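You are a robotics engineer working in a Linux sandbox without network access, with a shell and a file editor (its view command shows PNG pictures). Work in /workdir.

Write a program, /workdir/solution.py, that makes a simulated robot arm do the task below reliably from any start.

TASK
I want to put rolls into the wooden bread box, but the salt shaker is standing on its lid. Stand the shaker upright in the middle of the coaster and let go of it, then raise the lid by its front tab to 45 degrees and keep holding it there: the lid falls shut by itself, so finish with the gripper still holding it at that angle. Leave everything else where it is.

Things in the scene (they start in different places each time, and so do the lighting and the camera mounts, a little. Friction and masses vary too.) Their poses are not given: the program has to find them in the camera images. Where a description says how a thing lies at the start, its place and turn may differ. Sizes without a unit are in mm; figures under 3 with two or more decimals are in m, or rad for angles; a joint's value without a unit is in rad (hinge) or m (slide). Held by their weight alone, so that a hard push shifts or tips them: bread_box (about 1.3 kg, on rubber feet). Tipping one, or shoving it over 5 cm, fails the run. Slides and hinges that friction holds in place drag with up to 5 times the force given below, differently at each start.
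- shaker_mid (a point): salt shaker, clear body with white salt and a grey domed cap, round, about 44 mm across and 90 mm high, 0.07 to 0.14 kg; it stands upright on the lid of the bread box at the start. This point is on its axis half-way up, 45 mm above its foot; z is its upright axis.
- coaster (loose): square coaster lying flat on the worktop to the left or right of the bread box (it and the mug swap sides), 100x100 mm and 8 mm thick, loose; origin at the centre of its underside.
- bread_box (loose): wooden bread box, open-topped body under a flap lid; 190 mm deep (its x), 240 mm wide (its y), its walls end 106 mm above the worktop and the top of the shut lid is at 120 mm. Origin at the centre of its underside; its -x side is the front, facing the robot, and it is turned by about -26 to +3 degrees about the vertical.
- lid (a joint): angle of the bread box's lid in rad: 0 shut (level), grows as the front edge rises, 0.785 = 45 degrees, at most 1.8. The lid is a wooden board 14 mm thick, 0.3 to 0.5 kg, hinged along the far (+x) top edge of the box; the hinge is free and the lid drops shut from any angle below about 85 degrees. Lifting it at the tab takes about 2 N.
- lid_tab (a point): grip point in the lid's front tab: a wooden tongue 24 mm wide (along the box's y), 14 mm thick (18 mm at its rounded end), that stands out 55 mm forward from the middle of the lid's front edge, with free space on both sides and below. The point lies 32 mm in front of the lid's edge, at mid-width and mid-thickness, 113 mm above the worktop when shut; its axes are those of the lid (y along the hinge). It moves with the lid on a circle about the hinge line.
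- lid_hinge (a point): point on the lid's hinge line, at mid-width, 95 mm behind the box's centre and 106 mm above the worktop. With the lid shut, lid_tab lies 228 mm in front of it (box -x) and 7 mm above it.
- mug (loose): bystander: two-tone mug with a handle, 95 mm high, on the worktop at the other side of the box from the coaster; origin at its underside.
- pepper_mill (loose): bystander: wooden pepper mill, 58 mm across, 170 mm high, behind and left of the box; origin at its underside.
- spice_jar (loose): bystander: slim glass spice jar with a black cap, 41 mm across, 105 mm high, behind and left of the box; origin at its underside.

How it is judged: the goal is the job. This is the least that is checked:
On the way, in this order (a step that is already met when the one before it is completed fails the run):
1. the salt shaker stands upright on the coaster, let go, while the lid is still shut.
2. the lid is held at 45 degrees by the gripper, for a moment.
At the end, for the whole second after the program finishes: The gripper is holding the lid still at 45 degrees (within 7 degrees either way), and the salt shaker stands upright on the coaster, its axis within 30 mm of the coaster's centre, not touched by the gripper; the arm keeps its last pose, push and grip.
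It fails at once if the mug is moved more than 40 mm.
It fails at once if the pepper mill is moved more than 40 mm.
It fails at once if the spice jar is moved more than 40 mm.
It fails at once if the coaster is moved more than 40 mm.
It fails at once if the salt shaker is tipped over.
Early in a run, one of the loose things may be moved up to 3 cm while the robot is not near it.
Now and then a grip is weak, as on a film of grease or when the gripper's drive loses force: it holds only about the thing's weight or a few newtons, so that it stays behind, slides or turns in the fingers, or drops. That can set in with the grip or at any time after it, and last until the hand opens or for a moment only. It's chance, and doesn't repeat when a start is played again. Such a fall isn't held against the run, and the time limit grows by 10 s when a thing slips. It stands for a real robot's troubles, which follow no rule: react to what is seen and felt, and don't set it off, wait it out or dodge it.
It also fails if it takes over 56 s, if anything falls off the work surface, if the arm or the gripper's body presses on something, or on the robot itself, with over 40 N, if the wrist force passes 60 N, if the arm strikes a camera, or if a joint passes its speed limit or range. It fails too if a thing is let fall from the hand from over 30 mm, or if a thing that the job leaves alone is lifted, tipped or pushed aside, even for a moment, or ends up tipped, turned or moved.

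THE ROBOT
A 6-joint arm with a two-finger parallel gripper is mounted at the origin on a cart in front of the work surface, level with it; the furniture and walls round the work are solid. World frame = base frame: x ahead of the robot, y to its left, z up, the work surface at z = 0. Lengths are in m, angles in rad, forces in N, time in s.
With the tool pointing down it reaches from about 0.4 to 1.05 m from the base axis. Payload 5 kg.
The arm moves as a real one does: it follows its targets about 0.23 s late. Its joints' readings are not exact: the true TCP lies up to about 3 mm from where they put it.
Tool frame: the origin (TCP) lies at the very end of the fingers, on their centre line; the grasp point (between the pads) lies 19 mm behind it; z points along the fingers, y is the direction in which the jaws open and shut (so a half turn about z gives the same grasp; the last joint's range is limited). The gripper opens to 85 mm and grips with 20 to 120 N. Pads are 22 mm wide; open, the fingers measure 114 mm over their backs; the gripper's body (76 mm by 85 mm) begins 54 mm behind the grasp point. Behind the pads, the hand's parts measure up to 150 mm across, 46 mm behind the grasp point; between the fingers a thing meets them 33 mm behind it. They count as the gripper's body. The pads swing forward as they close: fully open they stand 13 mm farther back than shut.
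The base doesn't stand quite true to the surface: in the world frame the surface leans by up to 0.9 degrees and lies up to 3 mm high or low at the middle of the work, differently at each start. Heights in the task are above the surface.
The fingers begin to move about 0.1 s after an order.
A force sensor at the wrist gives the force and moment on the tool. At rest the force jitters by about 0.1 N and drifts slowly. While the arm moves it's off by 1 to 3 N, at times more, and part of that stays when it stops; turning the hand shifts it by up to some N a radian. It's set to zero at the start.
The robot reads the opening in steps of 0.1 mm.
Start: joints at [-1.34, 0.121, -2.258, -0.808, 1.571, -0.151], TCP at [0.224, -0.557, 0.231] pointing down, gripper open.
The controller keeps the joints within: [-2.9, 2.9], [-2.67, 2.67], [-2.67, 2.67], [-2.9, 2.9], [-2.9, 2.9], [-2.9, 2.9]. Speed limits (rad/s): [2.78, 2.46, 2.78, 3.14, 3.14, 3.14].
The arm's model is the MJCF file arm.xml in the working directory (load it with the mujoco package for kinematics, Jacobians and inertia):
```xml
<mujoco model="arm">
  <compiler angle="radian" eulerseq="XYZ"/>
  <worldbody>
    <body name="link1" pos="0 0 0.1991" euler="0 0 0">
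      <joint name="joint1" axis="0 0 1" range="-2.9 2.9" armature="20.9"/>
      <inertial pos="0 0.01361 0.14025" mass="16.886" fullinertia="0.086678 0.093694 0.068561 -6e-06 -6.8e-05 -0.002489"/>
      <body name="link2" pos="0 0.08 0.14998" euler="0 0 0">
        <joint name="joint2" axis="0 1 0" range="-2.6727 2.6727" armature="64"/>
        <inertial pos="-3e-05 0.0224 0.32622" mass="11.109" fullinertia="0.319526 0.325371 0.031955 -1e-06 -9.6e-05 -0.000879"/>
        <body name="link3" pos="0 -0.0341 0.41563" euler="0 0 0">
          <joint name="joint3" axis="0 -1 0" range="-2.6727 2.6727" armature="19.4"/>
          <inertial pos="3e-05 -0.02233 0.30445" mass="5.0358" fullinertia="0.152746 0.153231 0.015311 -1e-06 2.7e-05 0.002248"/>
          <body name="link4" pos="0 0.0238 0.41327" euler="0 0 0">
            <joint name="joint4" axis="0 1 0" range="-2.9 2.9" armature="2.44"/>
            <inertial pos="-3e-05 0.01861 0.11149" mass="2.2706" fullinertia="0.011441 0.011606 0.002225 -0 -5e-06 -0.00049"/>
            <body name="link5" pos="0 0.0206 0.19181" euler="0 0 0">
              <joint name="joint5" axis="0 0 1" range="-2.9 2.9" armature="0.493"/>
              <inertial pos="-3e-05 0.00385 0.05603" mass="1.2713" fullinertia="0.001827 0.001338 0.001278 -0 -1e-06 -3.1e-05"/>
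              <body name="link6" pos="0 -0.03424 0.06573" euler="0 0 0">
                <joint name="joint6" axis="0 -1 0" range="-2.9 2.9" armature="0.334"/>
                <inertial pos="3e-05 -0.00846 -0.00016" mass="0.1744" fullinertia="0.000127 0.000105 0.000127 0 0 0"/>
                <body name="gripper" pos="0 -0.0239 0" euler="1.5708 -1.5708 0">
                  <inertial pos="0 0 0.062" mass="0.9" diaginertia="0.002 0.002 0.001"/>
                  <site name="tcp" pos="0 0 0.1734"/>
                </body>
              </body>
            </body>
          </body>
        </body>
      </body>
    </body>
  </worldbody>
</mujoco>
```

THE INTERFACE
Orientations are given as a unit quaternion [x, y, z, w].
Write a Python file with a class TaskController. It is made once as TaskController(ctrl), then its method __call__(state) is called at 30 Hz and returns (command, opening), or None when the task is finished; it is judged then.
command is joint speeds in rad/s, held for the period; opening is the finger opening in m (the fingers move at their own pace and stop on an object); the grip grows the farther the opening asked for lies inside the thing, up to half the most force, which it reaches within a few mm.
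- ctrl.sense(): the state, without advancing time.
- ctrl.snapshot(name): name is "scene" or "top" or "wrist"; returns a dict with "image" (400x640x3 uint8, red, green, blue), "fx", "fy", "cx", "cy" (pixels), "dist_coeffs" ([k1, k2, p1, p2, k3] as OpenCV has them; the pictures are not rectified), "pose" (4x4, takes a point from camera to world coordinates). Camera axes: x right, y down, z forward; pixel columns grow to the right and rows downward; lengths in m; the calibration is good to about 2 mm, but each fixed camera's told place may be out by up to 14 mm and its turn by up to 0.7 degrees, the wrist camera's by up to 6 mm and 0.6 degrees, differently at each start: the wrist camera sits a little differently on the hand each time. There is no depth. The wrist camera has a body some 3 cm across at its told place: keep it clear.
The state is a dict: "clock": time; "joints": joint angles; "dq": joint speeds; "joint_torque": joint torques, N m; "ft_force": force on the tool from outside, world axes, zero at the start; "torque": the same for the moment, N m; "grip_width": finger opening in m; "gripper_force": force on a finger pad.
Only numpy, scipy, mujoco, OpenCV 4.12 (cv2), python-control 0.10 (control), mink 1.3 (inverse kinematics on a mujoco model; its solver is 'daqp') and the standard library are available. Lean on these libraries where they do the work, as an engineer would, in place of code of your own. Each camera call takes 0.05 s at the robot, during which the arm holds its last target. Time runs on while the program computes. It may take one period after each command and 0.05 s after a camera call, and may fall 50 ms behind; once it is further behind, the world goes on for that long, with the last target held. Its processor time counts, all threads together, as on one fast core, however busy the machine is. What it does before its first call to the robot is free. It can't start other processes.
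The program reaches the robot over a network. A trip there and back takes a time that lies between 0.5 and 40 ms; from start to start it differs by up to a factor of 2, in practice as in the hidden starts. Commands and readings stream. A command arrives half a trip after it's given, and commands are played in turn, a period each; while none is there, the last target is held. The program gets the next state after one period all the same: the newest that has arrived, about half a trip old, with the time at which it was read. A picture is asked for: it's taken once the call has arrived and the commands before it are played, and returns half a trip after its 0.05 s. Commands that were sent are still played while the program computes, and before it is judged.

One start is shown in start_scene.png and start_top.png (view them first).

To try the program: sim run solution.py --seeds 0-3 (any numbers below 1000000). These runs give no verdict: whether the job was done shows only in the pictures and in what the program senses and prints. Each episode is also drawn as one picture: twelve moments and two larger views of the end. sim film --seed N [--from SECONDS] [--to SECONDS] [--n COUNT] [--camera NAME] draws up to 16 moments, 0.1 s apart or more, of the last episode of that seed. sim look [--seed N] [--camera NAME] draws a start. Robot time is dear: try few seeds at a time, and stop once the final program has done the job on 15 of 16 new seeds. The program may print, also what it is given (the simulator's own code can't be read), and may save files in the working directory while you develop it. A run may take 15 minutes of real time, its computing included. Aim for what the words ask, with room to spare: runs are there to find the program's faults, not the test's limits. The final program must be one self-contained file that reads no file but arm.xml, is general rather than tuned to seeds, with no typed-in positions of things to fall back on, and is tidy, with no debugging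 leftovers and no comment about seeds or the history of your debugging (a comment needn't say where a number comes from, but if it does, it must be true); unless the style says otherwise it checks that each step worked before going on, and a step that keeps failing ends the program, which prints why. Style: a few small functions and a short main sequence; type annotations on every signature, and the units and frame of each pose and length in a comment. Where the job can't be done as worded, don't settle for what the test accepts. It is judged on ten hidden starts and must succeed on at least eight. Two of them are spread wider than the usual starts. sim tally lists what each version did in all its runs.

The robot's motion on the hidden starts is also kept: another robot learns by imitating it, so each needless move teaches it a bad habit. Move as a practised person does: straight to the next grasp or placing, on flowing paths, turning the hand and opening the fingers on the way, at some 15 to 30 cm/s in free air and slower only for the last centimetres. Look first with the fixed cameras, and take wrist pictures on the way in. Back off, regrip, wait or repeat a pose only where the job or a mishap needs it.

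View /workdir/start_scene.png

View /workdir/start_top.png

```bash
cd /workdir; ls -la; cat arm.xml | head -5; sim --help; sim run --help; sim look --help; sim film --help; nproc; python -V
```

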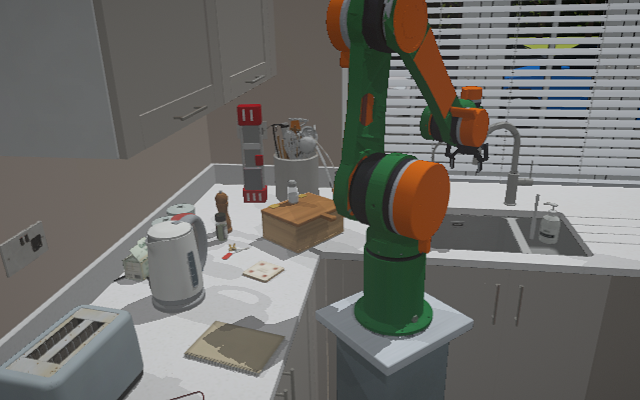

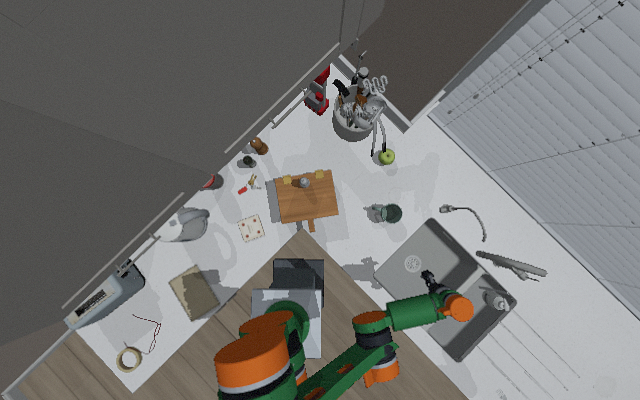

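```text
total 728
drwxr-xr-x  3 agent agent   4096 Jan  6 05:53 .
drwxr-xr-x 23 root  root    4096 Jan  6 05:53 ..
-rw-r--r--  1 agent agent   2095 Jan  1  1970 arm.xml
drwxr-xr-x  2 agent agent   4096 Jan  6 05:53 pics
-rw-r--r--  1 agent agent 298735 Jan  1  1970 start_scene.png
-rw-r--r--  1 agent agent 428684 Jan  1  1970 start_top.png
<mujoco model="arm">
  <compiler angle="radian" eulerseq="XYZ"/>
  <worldbody>
    <body name="link1" pos="0 0 0.1991" euler="0 0 0">
      <joint name="joint1" axis="0 0 1" range="-2.9 2.9" armature="20.9"/>
usage: sim [-h] {run,look,film,tally} ...

positional arguments:
  {run,look,film,tally}

options:
  -h, --help            show this help message and exit
usage: sim run [-h] [--seeds SEEDS] [--film] program

positional arguments:
  program

options:
  -h, --help     show this help message and exit
  --seeds SEEDS
  --film
usage: sim look [-h] [--seed SEED] [--camera CAMERA]

options:
  -h, --help       show this help message and exit
  --seed SEED
  --camera CAMERA
usage: sim film [-h] [--seed SEED] [--from START] [--to STOP] [--n N]
                [--camera CAMERA]

options:
  -h, --help       show this help message and exit
  --seed SEED
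  --from START
  --to STOP
  --n N
  --camera CAMERA
4
Python 3.13.15
```

```bash
cd /workdir; mkdir -p dev; cat > dev/grab.py <<'E'
import pickle, time, numpy as np
class TaskController:
    def __init__(s, ctrl):
        s.c=ctrl
    def __call__(s, st):
        d={n:s.c.snapshot(n) for n in ("scene","top","wrist")}
        d['st']=st
        pickle.dump(d,open('dev/g_%d.pkl'%int(time.time()*1000),'wb'))
        np.set_printoptions(precision=4,suppress=True)
        for n in ("scene","top","wrist"): print(n,{k:v for k,v in d[n].items() if k!='image'})
        print(st)
        return None
E
time sim run dev/grab.py --seeds 0-1; ls dev pics; time sim look --seed 2 --camera top
```

```text
seed 0: ran (1.45 s)
  peaks (forces smoothed over 0.04 s; joint_speed as a share of its limit): {'wrist_N': 0.03, 'joint_speed': 0.0}
  printed:
    scene {'fx': 501.9584516949081, 'fy': 501.9584516949081, 'cx': 314.0459966129867, 'cy': 200.41688028086625, 'dist_coeffs': array([-0.0021,  0.    ,  0.    ,  0.    ,  0.    ]), 'pose': array([[-0.5844, -0.2872,  0.7589, -0.8383],
           [-0.8107,  0.2468, -0.5309,  0.809 ],
           [-0.0348, -0.9255, -0.3771,  0.7976],
           [ 0.    ,  0.    ,  0.    ,  1.    ]])}
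    top {'fx': 315.8258082603045, 'fy': 315.8258082603045, 'cx': 316.47197188676734, 'cy': 193.75768671163166, 'dist_coeffs': array([0.0137, 0.    , 0.    , 0.    , 0.    ]), 'pose': array([[-0.003 , -0.9979,  0.0642,  0.5097],
           [-1.    ,  0.0035,  0.0072, -0.1319],
           [-0.0074, -0.0642, -0.9979,  1.437 ],
           [ 0.    ,  0.    ,  0.    ,  1.    ]])}
    wrist {'fx': 346.6038763263085, 'fy': 346.6038763263085, 'cx': 315.1435562759193, 'cy': 205.9618401315376, 'dist_coeffs': array([0.0091, 0.    , 0.    , 0.    , 0.    ]), 'pose': array([[-0.9278, -0.3576, -0.1064,  0.2486],
           [-0.3731,  0.889 ,  0.2654, -0.6257],
           [-0.0003,  0.2859, -0.9582,  0.3737],
           [ 0.    ,  0.    ,  0.    ,  1.    ]])}
    {'clock': 0.0, 'joints': array([-1.3401,  0.1213, -2.2587, -0.808 ,  1.5708, -0.1511]), 'dq': array([ 0.0004, -0.0002, -0.0006, -0.0004, -0.0008,  0.0001]), 'joint_torque': array([ -0.2074, -52.5231,  31.8554,  -8.3585,  -0.001 ,   0.0024]), 'ft_force': array([0., 0., 0.]), 'torque': array([-0.0001, -0.0008,  0.0005]), 'gripper_force': 0.0, 'grip_width': 0.085374}
seed 1: ran (1.46 s)
  peaks (forces smoothed over 0.04 s; joint_speed as a share of its limit): {'wrist_N': 0.03, 'joint_speed': 0.0}
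  printed:
    scene {'fx': 501.9584516949081, 'fy': 501.9584516949081, 'cx': 314.0459966129867, 'cy': 200.41688028086625, 'dist_coeffs': array([-0.0021,  0.    ,  0.    ,  0.    ,  0.    ]), 'pose': array([[-0.5599, -0.3114,  0.7678, -0.8091],
           [-0.8286,  0.2114, -0.5185,  0.837 ],
           [-0.0008, -0.9265, -0.3763,  0.798 ],
           [ 0.    ,  0.    ,  0.    ,  1.    ]])}
    top {'fx': 315.8258082603045, 'fy': 315.8258082603045, 'cx': 316.47197188676734, 'cy': 193.75768671163166, 'dist_coeffs': array([0.0137, 0.    , 0.    , 0.    , 0.    ]), 'pose': array([[-0.019 , -0.9994,  0.0282,  0.5169],
           [-0.9998,  0.0189, -0.0021, -0.1264],
           [ 0.0016, -0.0282, -0.9996,  1.4241],
           [ 0.    ,  0.    ,  0.    ,  1.    ]])}
    wrist {'fx': 346.6038763263085, 'fy': 346.6038763263085, 'cx': 315.1435562759193, 'cy': 205.9618401315376, 'dist_coeffs': array([0.0091, 0.    , 0.    , 0.    , 0.    ]), 'pose': array([[-0.9278, -0.3576, -0.1064,  0.2485],
           [-0.3731,  0.889 ,  0.2655, -0.6257],
           [-0.0003,  0.286 , -0.9582,  0.3736],
           [ 0.    ,  0.    ,  0.    ,  1.    ]])}
    {'clock': 0.0, 'joints': array([-1.3401,  0.1213, -2.2587, -0.808 ,  1.5708, -0.1511]), 'dq': array([-0.0002,  0.0001, -0.0005,  0.0002,  0.0005,  0.0008]), 'joint_torque': array([  0.4811, -40.7249,  31.7014,  -8.3506,   0.0202,   0.0059]), 'ft_force': array([0., 0., 0.]), 'torque': array([0.0092, 0.0061, 0.0035]), 'gripper_force': 0.0, 'grip_width': 0.085374}
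2 run
dev:
g_1799214815963.pkl
g_1799214816050.pkl
grab.py

pics:
picture: /workdir/pics/look_1.png

real	0m11.300s
user	0m0.047s
sys	0m0.010s

real	0m5.405s
user	0m0.039s
sys	0m0.013s
```

```bash
cd /workdir; ls pics; cat > dev/v.py <<'E'
import pickle,glob,cv2,numpy as np
rows=[]
for f in sorted(glob.glob('dev/g_*.pkl')):
    d=pickle.load(open(f,'rb'))
    t=cv2.resize(d['top']['image'][120:270,210:430],None,fx=4,fy=4,interpolation=cv2.INTER_CUBIC)
    s=cv2.resize(d['scene']['image'][150:300,190:410],None,fx=4,fy=4,interpolation=cv2.INTER_CUBIC)
    rows.append(np.hstack([t,s]))
cv2.imwrite('dev/o.png',np.vstack(rows)[:,:,::-1])
cv2.imwrite('dev/w.png',d['wrist']['image'][:,:,::-1])
E
python dev/v.py
```

View /workdir/dev/o.png

View /workdir/dev/w.png

View /workdir/pics/look_1.png

```text
look_1.png
```

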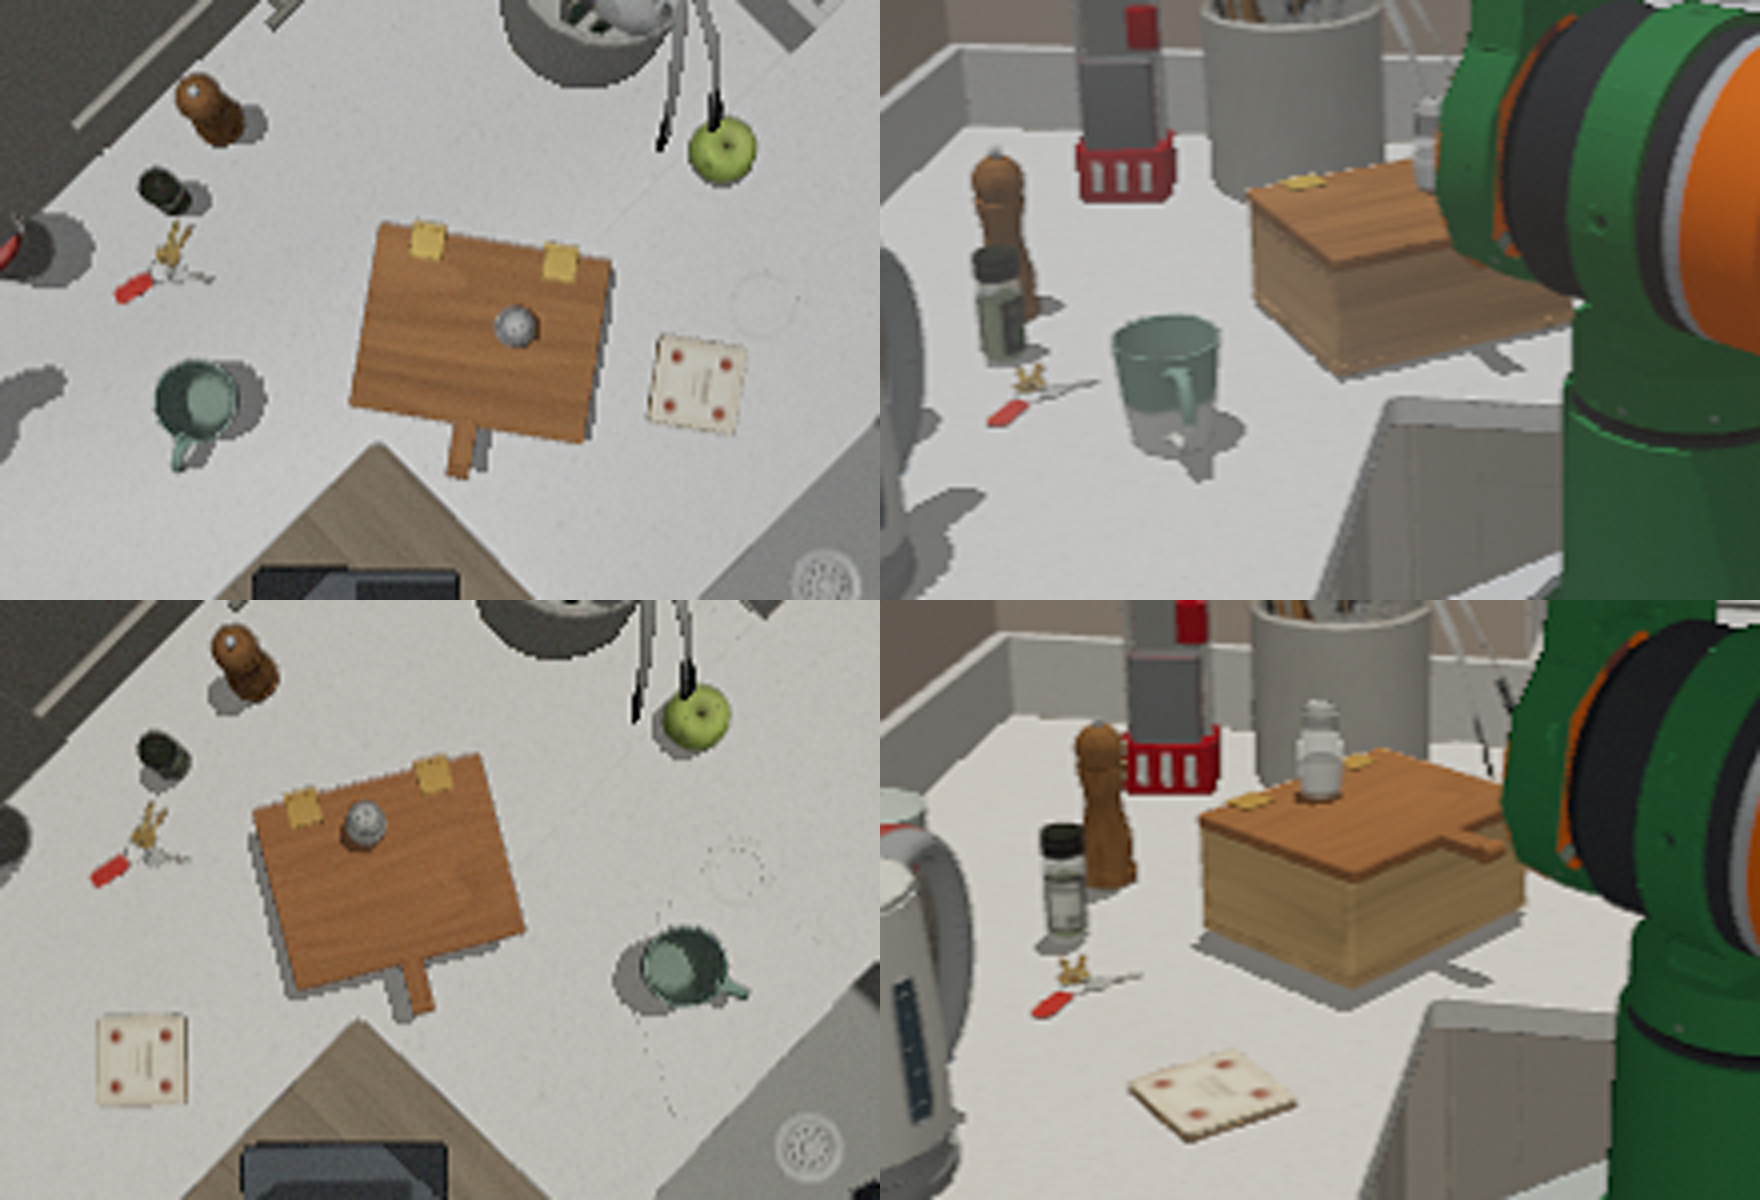

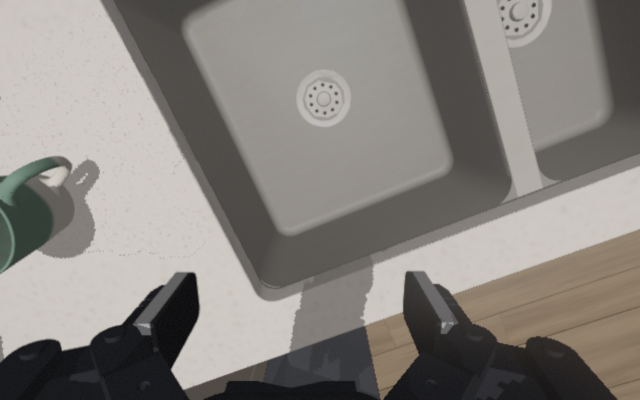

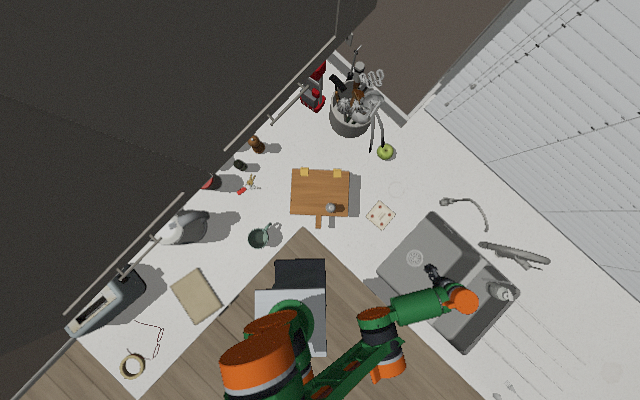

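```bash
cd /workdir; for s in $(seq 3 26); do p=$(sim look --seed $s --camera top | awk '{print $2}'); cp $p dev/top_$s.png; done; python - <<'E'
import cv2,numpy as np
ims=[cv2.resize(cv2.imread(f'dev/top_{s}.png')[120:270,210:430],None,fx=1.5,fy=1.5) for s in range(3,27)]
cv2.imwrite('dev/o.png',np.vstack([np.hstack(ims[i:i+5]+[ims[0]*0]*(5-len(ims[i:i+5]))) for i in range(0,24,5)]))
E
sim tally
```

View /workdir/dev/o.png

```text
version 1, dev/grab.py: 2 runs, on seeds 0-1; peak wrist force 0 N, highest fall 0 mm, largest shift of a thing to be left alone 1 mm
The program as it stands hasn't run.
```

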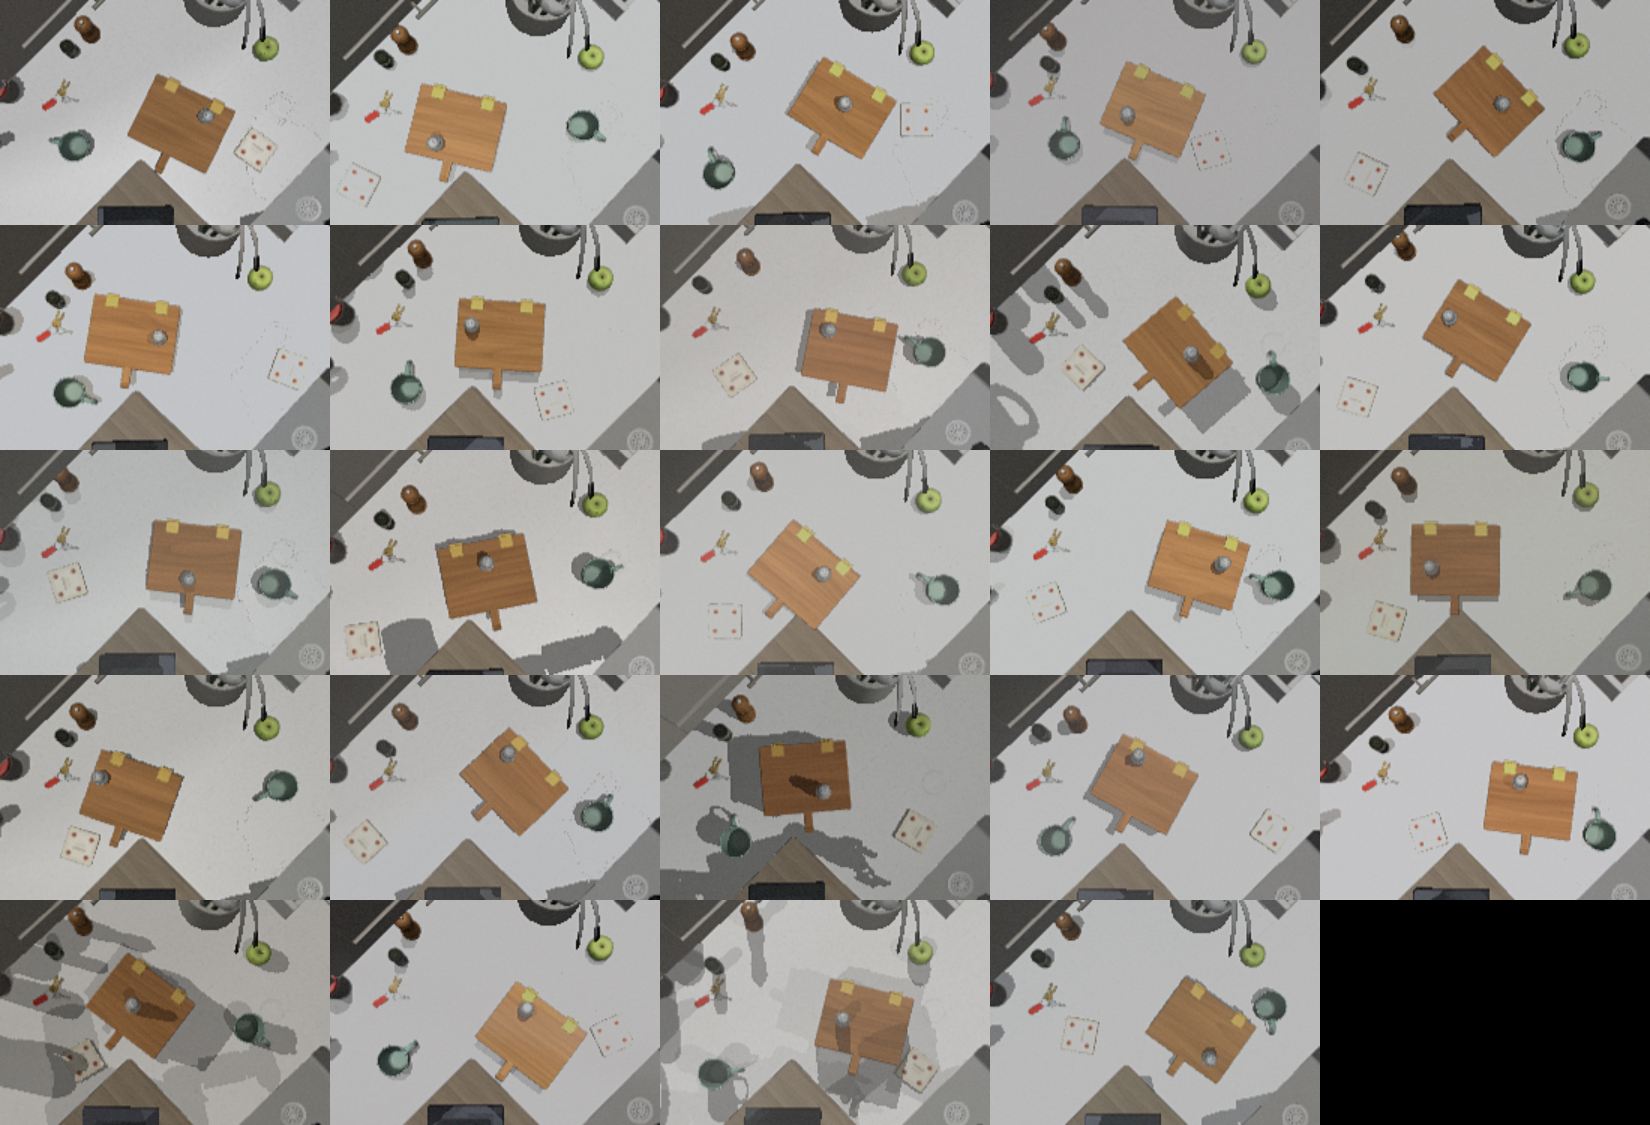

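```bash
cd /workdir; for s in $(seq 2 17); do p=$(sim look --seed $s --camera wrist | awk '{print $2}'); cp $p dev/wr_$s.png; done; for s in 4 13 18 20; do p=$(sim look --seed $s --camera scene | awk '{print $2}'); cp $p dev/sc_$s.png; done;  python - <<'E'
import cv2,numpy as np
ims=[cv2.imread(f'dev/wr_{s}.png') for s in range(2,18)]
g=lambda i:(255*(i/255.)**.6).astype(np.uint8)
ims=[cv2.resize(g(np.hstack([i[245:365,115:225],i[245:365,385:495]])),None,fx=2,fy=2,interpolation=cv2.INTER_CUBIC) for i in ims]
cv2.imwrite('dev/o.png',np.vstack([np.hstack(ims[i:i+4]) for i in range(0,16,4)]))
ims=[cv2.resize(cv2.imread(f'dev/sc_{s}.png')[150:270,220:360],None,fx=5,fy=5,interpolation=cv2.INTER_CUBIC) for s in (4,13,18,20)]
cv2.imwrite('dev/o2.png',np.vstack([np.hstack(ims[:2]),np.hstack(ims[2:])]))
E
```

View /workdir/dev/o.png

View /workdir/dev/o2.png

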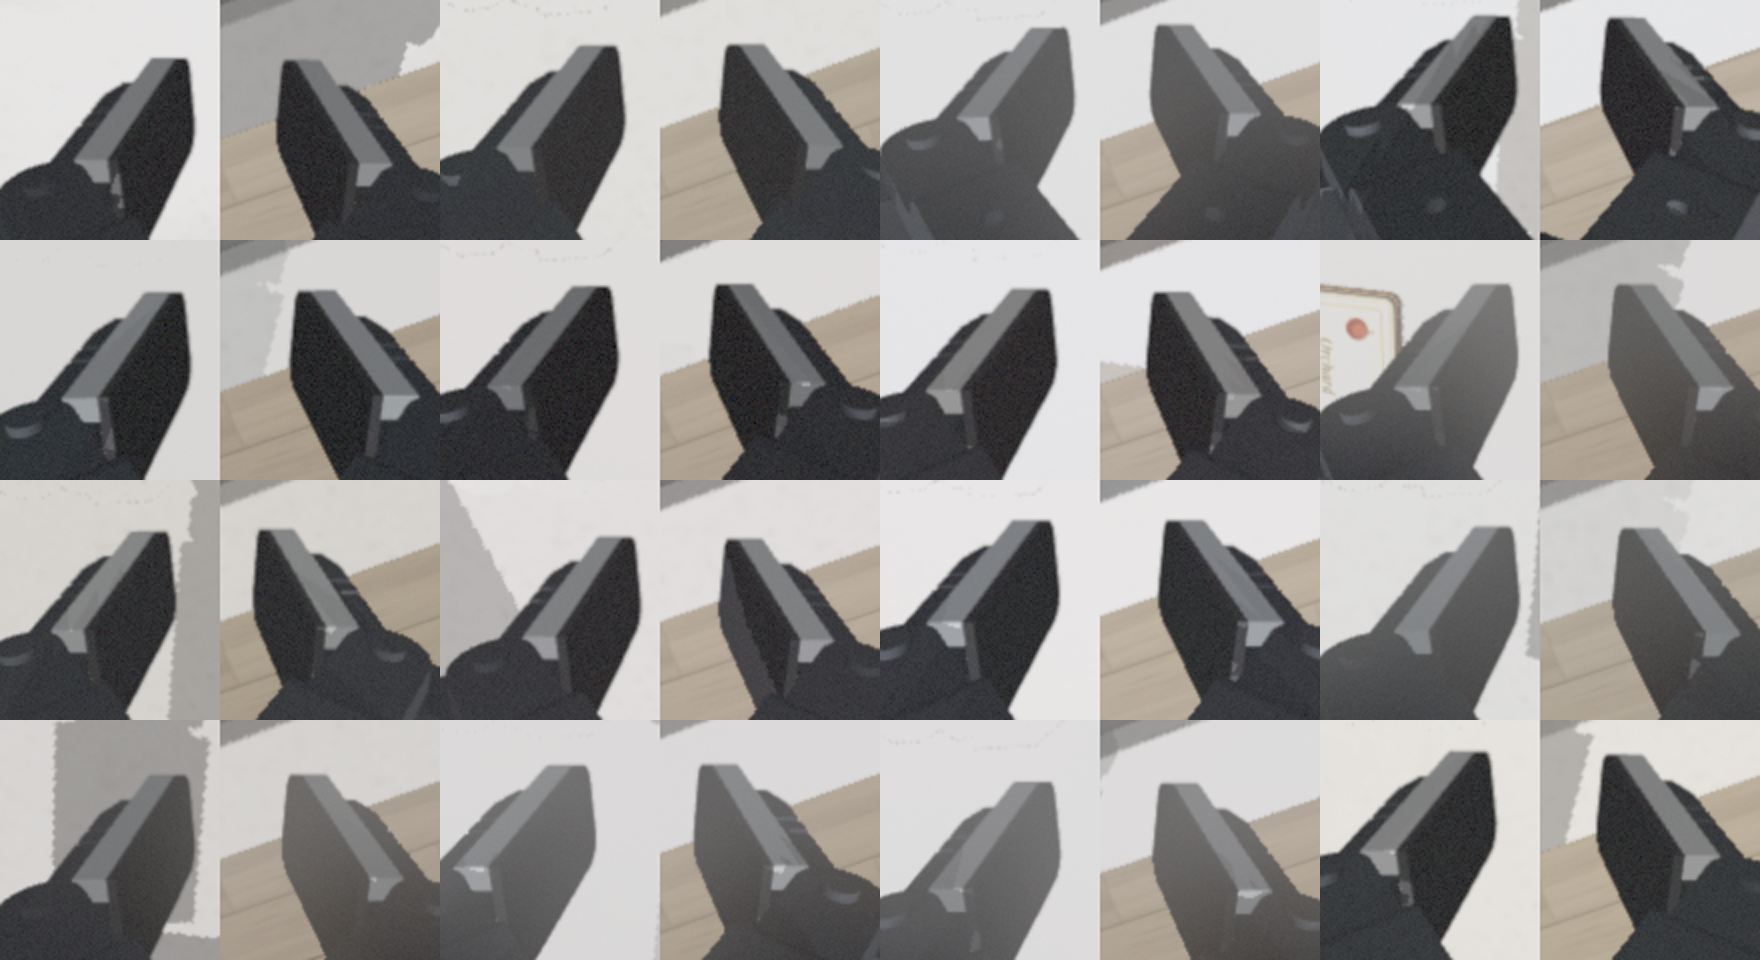

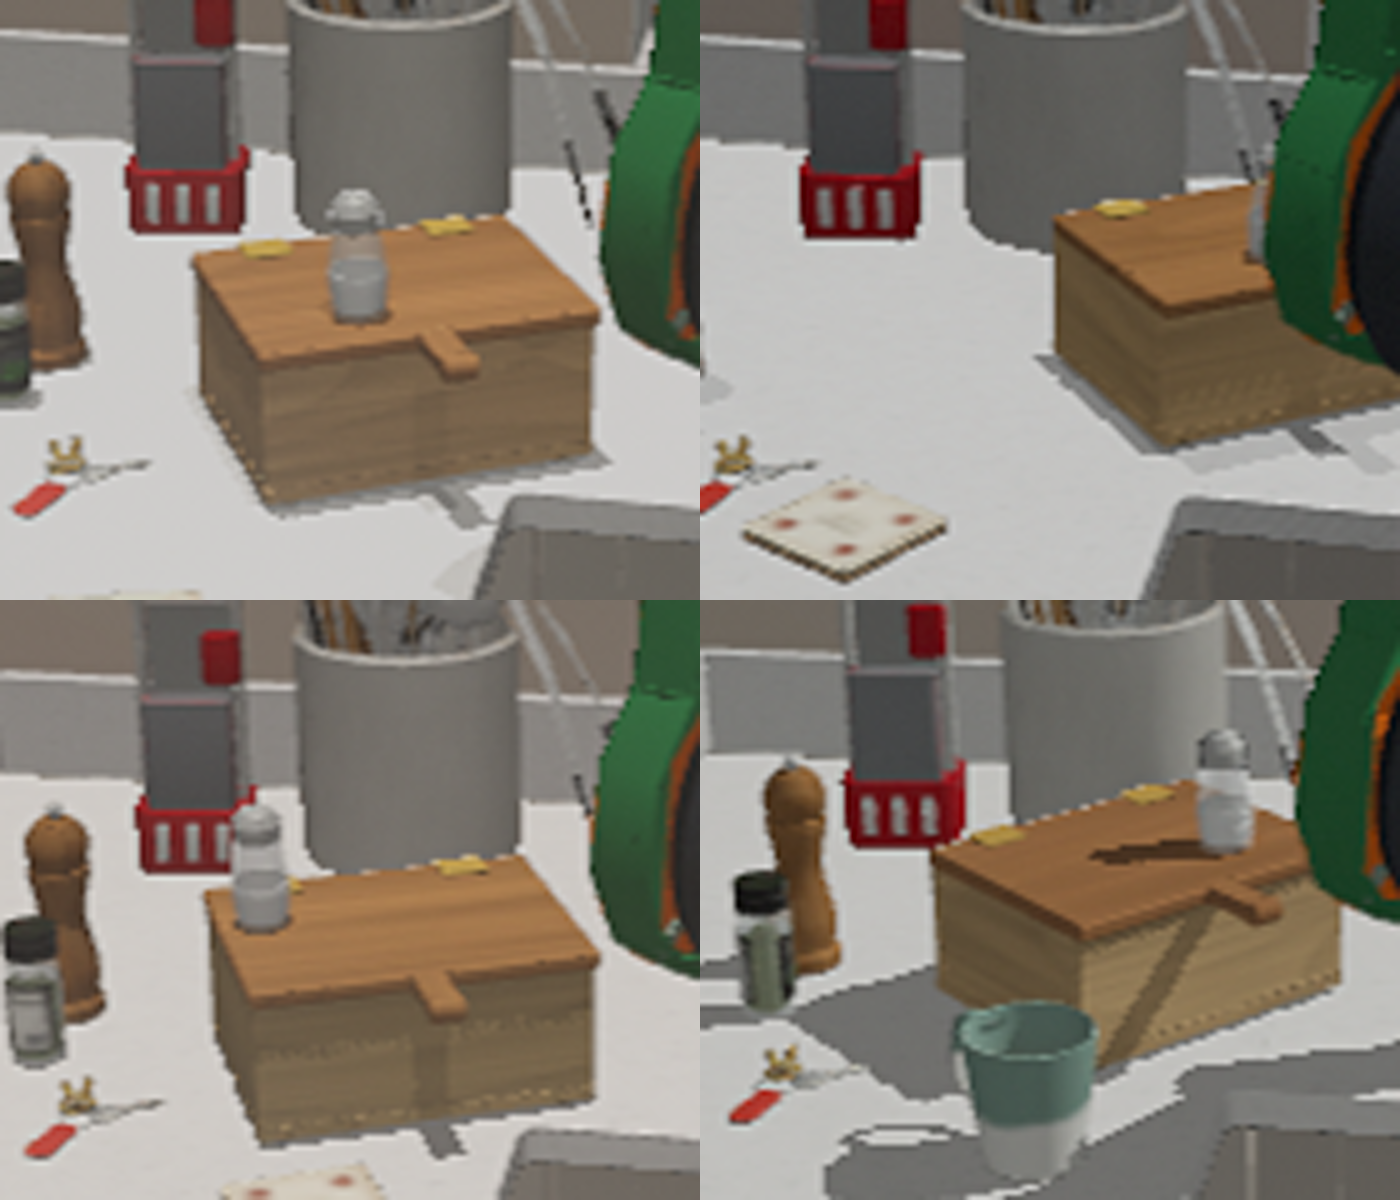

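```bash
cd /workdir; cat > dev/p1.py <<'E'
import pickle,glob,cv2,numpy as np
np.set_printoptions(precision=3,suppress=True)
D=[pickle.load(open(f,'rb')) for f in sorted(glob.glob('dev/g_*.pkl'))]
def K(s): return np.array([[s['fx'],0,s['cx']],[0,s['fy'],s['cy']],[0,0,1]])
def ray(s,uv):
    n=cv2.undistortPoints(np.array(uv,float).reshape(-1,1,2),K(s),s['dist_coeffs'])[:,0]
    return np.c_[n,np.ones(len(n))]@s['pose'][:3,:3].T
def hit(s,uv,z):
    r=ray(s,uv);o=s['pose'][:3,3];return o+r*((z-o[2])/r[:,2:3])
if __name__=='__main__':
  s=dict(D[0]['top'])
  for k in [3,6,10,13,14,20,23,24,25]:
    im=cv2.imread(f'dev/top_{k}.png');h=cv2.cvtColor(im,cv2.COLOR_BGR2HSV)
    m=((h[...,0]>5)&(h[...,0]<32)&(h[...,1]>90)).astype(np.uint8);m[:140]=0;m[245:]=0;m[:,:260]=0;m[:,400:]=0
    n,l,st,c=cv2.connectedComponentsWithStats(m);i=1+st[1:,4].argmax()
    print(k,np.percentile(h[l==i],[5,50,95],axis=0).T.ravel(),hit(s,c[i],.12),'floor',np.median(h[245:255,290:310].reshape(-1,3),0))
  import mujoco
  m=mujoco.MjModel.from_xml_path('arm.xml');d=mujoco.MjData(m);d.qpos=D[0]['st']['joints'];mujoco.mj_forward(m,d)
  T=np.eye(4);T[:3,:3]=d.site_xmat[0].reshape(3,3);T[:3,3]=d.site_xpos[0];print(T);np.set_printoptions(precision=5);print(np.linalg.inv(T)@D[0]['wrist']['pose'])
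  cv2.imwrite('dev/o.png',np.hstack([cv2.resize(D[0][n]['image'],None,fx=1.5,fy=1.5)[:,:,::-1] for n in('scene','top')]))
E
python dev/p1.py
```

View /workdir/dev/o.png

```text
3 [ 13.    15.    19.   127.   135.   144.   126.   137.   152.05] [[ 0.557 -0.177  0.12 ]] floor [ 17.  52. 117.]
6 [ 13.  15.  22. 106. 113. 119. 146. 155. 166.] [[ 0.597 -0.13   0.12 ]] floor [ 16.  53. 113.]
10 [ 12.    13.    19.   112.   118.   127.   142.   153.   171.85] [[ 0.551 -0.205  0.12 ]] floor [ 16.  52. 126.]
13 [ 13.  14.  19. 108. 114. 122. 132. 142. 158.] [[ 0.598 -0.217  0.12 ]] floor [ 19.  44. 119.]
14 [ 13.  14.  19. 132. 140. 149. 125. 137. 152.] [[ 0.551 -0.113  0.12 ]] floor [ 17.  58. 124.]
20 [ 12.  13.  18. 131. 143. 157.  62. 108. 125.] [[ 0.617 -0.077  0.12 ]] floor [ 18.  58. 102.]
23 [ 13.  14.  19. 136. 147. 160.  82. 118. 132.] [[ 0.609 -0.067  0.12 ]] floor [ 17.  65. 106.]
24 [ 14.  15.  22. 103. 116. 134. 158. 169. 182.] [[ 0.522 -0.234  0.12 ]] floor [ 16.  61. 118.]
25 [ 12.   14.   19.   99.  109.  117.  117.8 141.  159.2] [[ 0.561 -0.247  0.12 ]] floor [ 17.  49. 131.]
[[ 0.373 -0.928 -0.     0.223]
 [-0.928 -0.373  0.001 -0.556]
 [-0.001 -0.    -1.     0.231]
 [ 0.     0.     0.     1.   ]]
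[[ 0.00051 -0.95857 -0.28487  0.07345]
 [ 1.       0.00053  0.       0.00248]
 [ 0.00015 -0.28487  0.95857 -0.14302]
 [ 0.       0.       0.       1.     ]]
```

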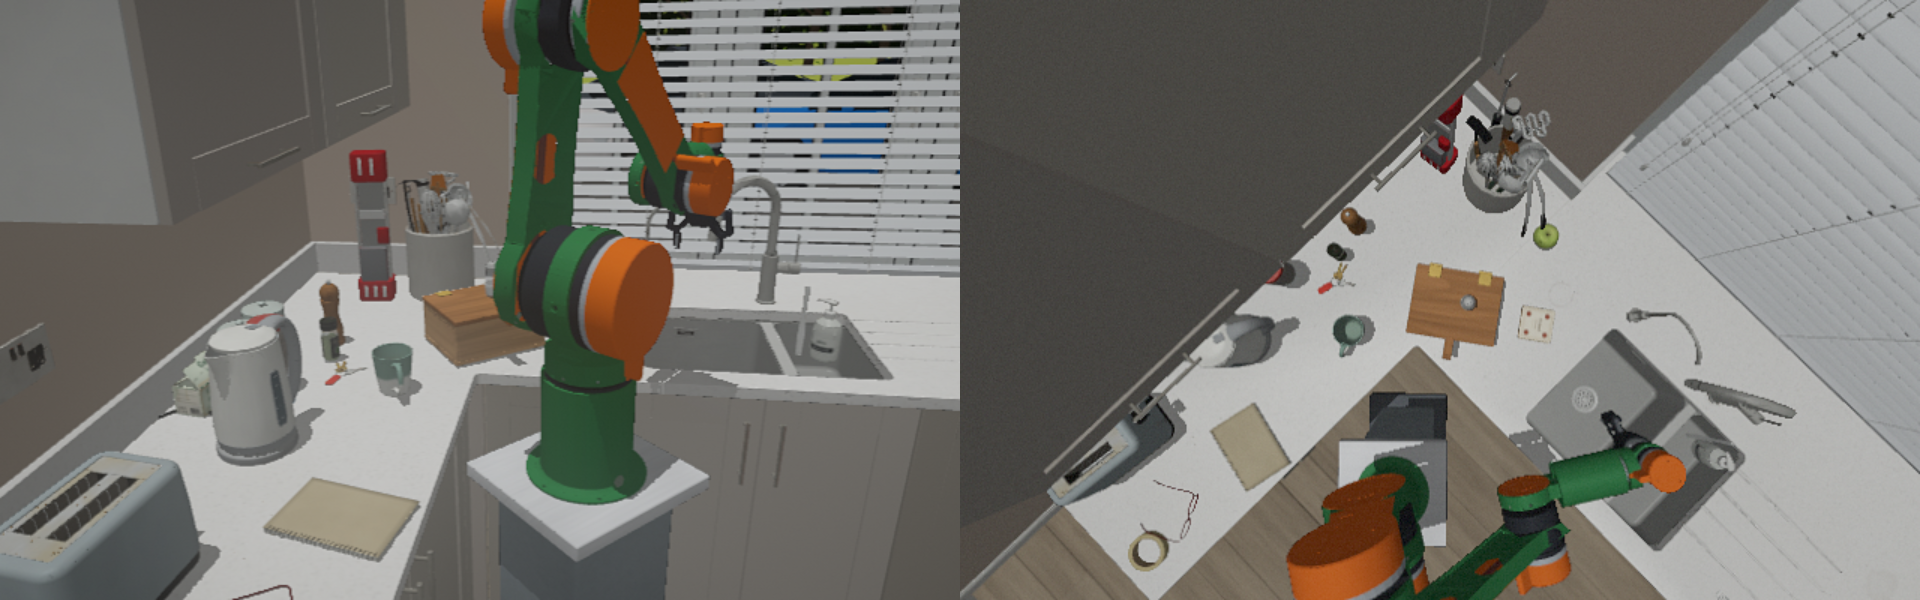

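```bash
cd /workdir; cat > dev/p2.py <<'E'
from p1 import *
import mujoco
S,T=D[0]['scene'],D[0]['top']
for z in (.4,.45,.5,.55,.6):
    print(z,hit(S,np.array([[168,223],[408,105]])/1.5,z).ravel(),hit(T,np.array([[92,500],[530,76]])/1.5,z).ravel())
def tri(a,b):
    r1=ray(S,np.array(a)/1.5)[0];r2=ray(T,np.array(b)/1.5)[0];o1=S['pose'][:3,3];o2=T['pose'][:3,3]
    t=np.linalg.lstsq(np.c_[r1,-r2],o2-o1,rcond=None)[0];return o1+r1*t[0],o2+r2*t[1]
print('tap base',hit(S,np.array([768,300])/1.5,0),hit(T,np.array([680,315])/1.5,0), hit(T,np.array([[728,383],[835,414]])/1.5,.25))
print('apple',hit(T,np.array([586,236])/1.5,.04),'crock',hit(T,np.array([533,185])/1.5,0.0),'tongs',hit(T,np.array([563,235])/1.5,0.1))
from scipy.spatial.transform import Rotation as R
from scipy.optimize import least_squares
m=mujoco.MjModel.from_xml_path('arm.xml');d=mujoco.MjData(m)
def ik(p,Rm):
    def f(q):
        d.qpos=q;mujoco.mj_kinematics(m,d)
        return np.r_[d.site_xpos[0]-p,R.from_matrix(d.site_xmat[0].reshape(3,3)@Rm.T).as_rotvec()]
    r=least_squares(f,[0,.1,-2.2,-.8,1.57,0]);f(r.x);return r.x,r.cost,d.xpos[4].copy()
for r in (.36,.38,.40,.43,.46):
  for t in (0,10,20):
    Rm=R.from_euler('ZY',[-.3,np.radians(t)]).as_matrix()@np.diag([1,-1,-1.])
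    print(r,t,*ik(np.array([r*np.cos(.3),-r*np.sin(.3),.1]),Rm))
for r in (.40,.43,.46):
    Rm=np.diag([1,-1,-1.]);print(r,*ik(np.array([r*np.cos(.3),r*np.sin(.3),.056]),Rm))
print('coasters',hit(T,[[210+360/1.5-220,120+185/1.5],[210+80/1.5,120+172/1.5],[210+(555-330)/1.5,120+175/1.5],[210+(725-660)/1.5,120+170/1.5]],0))
E
cd dev; ln -sfn . dev; ln -sf ../arm.xml .; python p2.py
```

```text
0.4 [ 0.683  0.467  0.4    1.786 -0.759  0.4  ] [ 0.134  0.689  0.4    1.06  -0.25   0.4  ]
0.45 [ 0.491  0.51   0.45   1.456 -0.562  0.45 ] [ 0.152  0.649  0.45   1.033 -0.245  0.45 ]
0.5 [ 0.3    0.553  0.5    1.126 -0.365  0.5  ] [ 0.17   0.61   0.5    1.007 -0.239  0.5  ]
0.55 [ 0.109  0.596  0.55   0.796 -0.167  0.55 ] [ 0.188  0.57   0.55   0.98  -0.233  0.55 ]
0.6 [-0.082  0.639  0.6    0.466  0.03   0.6  ] [ 0.207  0.531  0.6    0.954 -0.228  0.6  ]
tap base [[ 0.243 -0.931  0.   ]] [[ 0.526 -0.74   0.   ]] [[ 0.356 -0.746  0.25 ]
 [ 0.282 -1.     0.25 ]]
apple [[ 0.761 -0.453  0.04 ]] crock [[ 0.927 -0.302  0.   ]] tongs [[ 0.753 -0.374  0.1  ]]
0.36 0 [-0.554  0.328 -2.918 -1.675  1.571 -0.254] 8.521490216662377e-24 [0.114 0.011 0.332]
0.36 10 [-0.528  0.02  -2.807 -1.086  1.532 -0.224] 5.444329941907036e-21 [ 0.153 -0.008  0.372]
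0.36 20 [-0.507 -0.036 -2.666 -0.717  1.5   -0.195] 2.759211827471112e-26 [ 0.197 -0.03   0.404]
0.38 0 [-0.54   0.313 -2.868 -1.611  1.571 -0.24 ] 8.928231690890744e-17 [0.132 0.002 0.332]
0.38 10 [-0.517  0.063 -2.758 -1.079  1.533 -0.213] 1.4244714384686887e-21 [ 0.171 -0.017  0.372]
0.38 20 [-0.498  0.014 -2.617 -0.717  1.503 -0.186] 2.765602552172033e-26 [ 0.216 -0.038  0.404]
0.4 0 [-0.528  0.311 -2.819 -1.559  1.571 -0.228] 4.890212555711359e-22 [ 0.149 -0.006  0.332]
0.4 10 [-0.507  0.102 -2.708 -1.068  1.535 -0.204] 2.7738430189223847e-22 [ 0.189 -0.025  0.372]
0.4 20 [-0.49   0.059 -2.568 -0.713  1.506 -0.178] 1.7942553833141363e-26 [ 0.234 -0.046  0.404]
0.43 0 [-0.512  0.32  -2.744 -1.493  1.571 -0.212] 3.626541539016233e-28 [ 0.176 -0.019  0.332]
0.43 10 [-0.493  0.156 -2.632 -1.046  1.537 -0.19 ] 1.7581785296789196e-23 [ 0.216 -0.037  0.372]
0.43 20 [-0.478  0.122 -2.492 -0.7    1.51  -0.168] 6.471974044008057e-27 [ 0.262 -0.057  0.404]
0.46 0 [-0.498  0.339 -2.668 -1.436  1.571 -0.198] 1.4627950179499246e-17 [ 0.203 -0.031  0.332]
0.46 10 [-0.482  0.206 -2.556 -1.02   1.539 -0.179] 9.153526035434509e-25 [ 0.243 -0.049  0.372]
0.46 20 [-0.468  0.181 -2.415 -0.681  1.513 -0.158] 1.1627854938916706e-27 [ 0.289 -0.068  0.405]
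0.4 [ 0.072  0.629 -2.788 -1.846  1.571  0.072] 5.934047810936537e-22 [0.127 0.079 0.288]
0.43 [ 0.088  0.586 -2.718 -1.734  1.571  0.088] 7.39917488285542e-29 [0.156 0.084 0.288]
0.46 [ 0.102  0.567 -2.647 -1.642  1.571  0.102] 1.5709037515465275e-18 [0.185 0.089 0.288]
coasters [[ 0.379  0.27   0.   ]
 [ 0.418  0.119  0.   ]
 [ 0.407 -0.317  0.   ]
 [ 0.424  0.165  0.   ]]
```

```bash
cd /workdir; cat > dev/explore.py <<'E'
import pickle, time, numpy as np, cv2, mujoco, mink
from scipy.spatial.transform import Rotation as R, Slerp
DT=1/30
def K(s): return np.array([[s['fx'],0,s['cx']],[0,s['fy'],s['cy']],[0,0,1]])
def hit(s,uv,z):
    n=cv2.undistortPoints(np.array(uv,float).reshape(-1,1,2),K(s),s['dist_coeffs'])[:,0]
    r=np.c_[n,np.ones(len(n))]@s['pose'][:3,:3].T;o=s['pose'][:3,3];return o+r*((z-o[2])/r[:,2:3])
def rough(s):
    im=s['image'];h=cv2.cvtColor(im,cv2.COLOR_RGB2HSV)
    m=((h[...,0]>5)&(h[...,0]<35)&(h[...,1]>85)).astype(np.uint8);m[:140]=0;m[245:]=0;m[:,:260]=0;m[:,400:]=0
    n,l,st,c=cv2.connectedComponentsWithStats(m);i=1+st[1:,4].argmax();m=(l==i).astype(np.uint8)
    f=cv2.morphologyEx(m,cv2.MORPH_CLOSE,cv2.getStructuringElement(2,(15,15)))
    body=cv2.morphologyEx(f,cv2.MORPH_OPEN,cv2.getStructuringElement(2,(11,11)))
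    ce=hit(s,np.argwhere(body)[:,::-1].mean(0),.12)[0]
    P=hit(s,np.argwhere(body)[:,::-1],.12)[:,:2];w,v=np.linalg.eigh(np.cov(P.T));x=v[:,0]*np.sign(v[0,0])
    hole=cv2.distanceTransform(f&(1-m),cv2.DIST_L2,3);sh=hit(s,np.unravel_index(hole.argmax(),hole.shape)[::-1],.18)[0]
    x_=im.astype(float);red=(x_[...,0]-x_[...,1])/x_.sum(2).clip(1)
    mm=(red>.05).astype(np.uint8);mm[:170]=0;mm[270:]=0;mm[:,:215]=0;mm[:,430:]=0
    n,l,st,c=cv2.connectedComponentsWithStats(mm);c=hit(s,c[(st[:,4]<25)&(st[:,4]>2)],.008)
    co=[c[np.linalg.norm(c-p,axis=1)<.09] for p in c];co=[k for k in co if len(k)==4][0].mean(0)
    return ce,np.arctan2(x[1],x[0]),sh,co
def rot(yaw,t): return R.from_euler('ZY',[yaw,np.radians(t)])*R.from_euler('x',np.pi)
class TaskController:
    def __init__(s, ctrl):
        s.c=ctrl;s.m=mujoco.MjModel.from_xml_path('arm.xml');s.cfg=mink.Configuration(s.m)
        s.task=mink.FrameTask('tcp','site',1.,.3);s.lim=[mink.ConfigurationLimit(s.m)]
        s.g=s.run();s.log=[];s.shots=[];s.op=.085
    def snap(s,n,tag):
        d=s.c.snapshot(n);d.update(name=n,tag=tag,st=s.c.sense(),qt=s.cfg.q.copy());s.shots.append(d);return d
    def move(s,p,r,T,tag,at=()):
        X=s.cfg.get_transform_frame_to_world('tcp','site').as_matrix();p0=X[:3,3];sl=Slerp([0,1],R.concatenate([R.from_matrix(X[:3,:3]),r]))
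        n=int(T/DT)
        for i in range(1,n+1):
            u=i/n;u=u*u*(3-2*u);X=np.eye(4);X[:3,3]=p0+(p-p0)*u;X[:3,:3]=sl(u).as_matrix()
            s.task.set_target(mink.SE3.from_matrix(X));v=mink.solve_ik(s.cfg,[s.task],DT,'daqp',damping=1e-6,limits=s.lim)
            s.cfg.integrate_inplace(v,DT);yield v,s.op
            if i in [int(a*n) for a in at]: s.snap('wrist',tag+'_mv')
    def wait(s,n):
        for i in range(n): yield np.zeros(6),s.op
    def run(s):
        s.cfg.update(s.st['joints'])
        t=s.snap('top','0');s.snap('scene','0');s.snap('wrist','0')
        ce,yaw,sh,co=rough(t);print(ce,yaw,sh,co)
        a=np.arctan2(sh[1],sh[0])
        yield from s.move(np.r_[sh[:2],.25],rot(a,0),2.4,'sh',(.65,.8,.92))
        yield from s.wait(15);s.snap('wrist','sh');s.snap('scene','sh')
        a=np.arctan2(co[1],co[0])
        yield from s.move(np.r_[co[:2],.25],rot(a,8),1.5,'co',(.8,))
        yield from s.wait(12);s.snap('wrist','co')
        tab=ce[:2]-.133*np.array([np.cos(yaw),np.sin(yaw)]);s.op=.055
        yield from s.move(np.r_[tab,.24],rot(yaw,15),1.5,'tab',(.8,))
        yield from s.wait(12);s.snap('wrist','tab');s.snap('top','tab');s.snap('scene','tab')
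        pickle.dump((s.shots,s.log),open('dev/e_%d.pkl'%int(ce[1]*-1e5),'wb'))
    def __call__(s, st):
        s.st=st;r=next(s.g,None);s.log.append((st,s.cfg.q.copy()));return r
E
cd dev; python - <<'E'
from explore import *
from p1 import D
s=dict(D[0]['top'])
for k in (2,4,18,20,25):
    try:
        s['image']=cv2.imread(f'top_{k}.png')[:,:,::-1].copy();print(k,rough(s))
    except Exception as e: print(k,e)
for d in D: print(rough(d['top']))
E
```

```text
2 'NoneType' object is not subscriptable
4 (array([ 0.548, -0.026,  0.12 ]), np.float64(-0.22162612769611106), array([0.507, 0.022, 0.18 ]), array([0.383, 0.275, 0.008]))
18 (array([ 0.568, -0.041,  0.12 ]), np.float64(-0.305799278881113), array([0.614, 0.035, 0.18 ]), array([0.422, 0.12 , 0.008]))
20 (array([ 0.617, -0.079,  0.12 ]), np.float64(0.054706102592866346), array([ 0.578, -0.129,  0.18 ]), array([ 0.466, -0.408,  0.008]))
25 (array([ 0.562, -0.244,  0.12 ]), np.float64(-0.2283189550464482), array([ 0.569, -0.181,  0.18 ]), array([ 0.425, -0.409,  0.008]))
(array([ 0.555, -0.177,  0.12 ]), np.float64(-0.15446154752472563), array([ 0.561, -0.208,  0.18 ]), array([ 0.501, -0.425,  0.008]))
(array([ 0.579, -0.089,  0.12 ]), np.float64(0.22541970517669888), array([ 0.627, -0.069,  0.18 ]), array([0.38 , 0.194, 0.008]))
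[ WARN:0@0.901] global loadsave.cpp:275 findDecoder imread_('top_2.png'): can't open/read file: check file path/integrity
```

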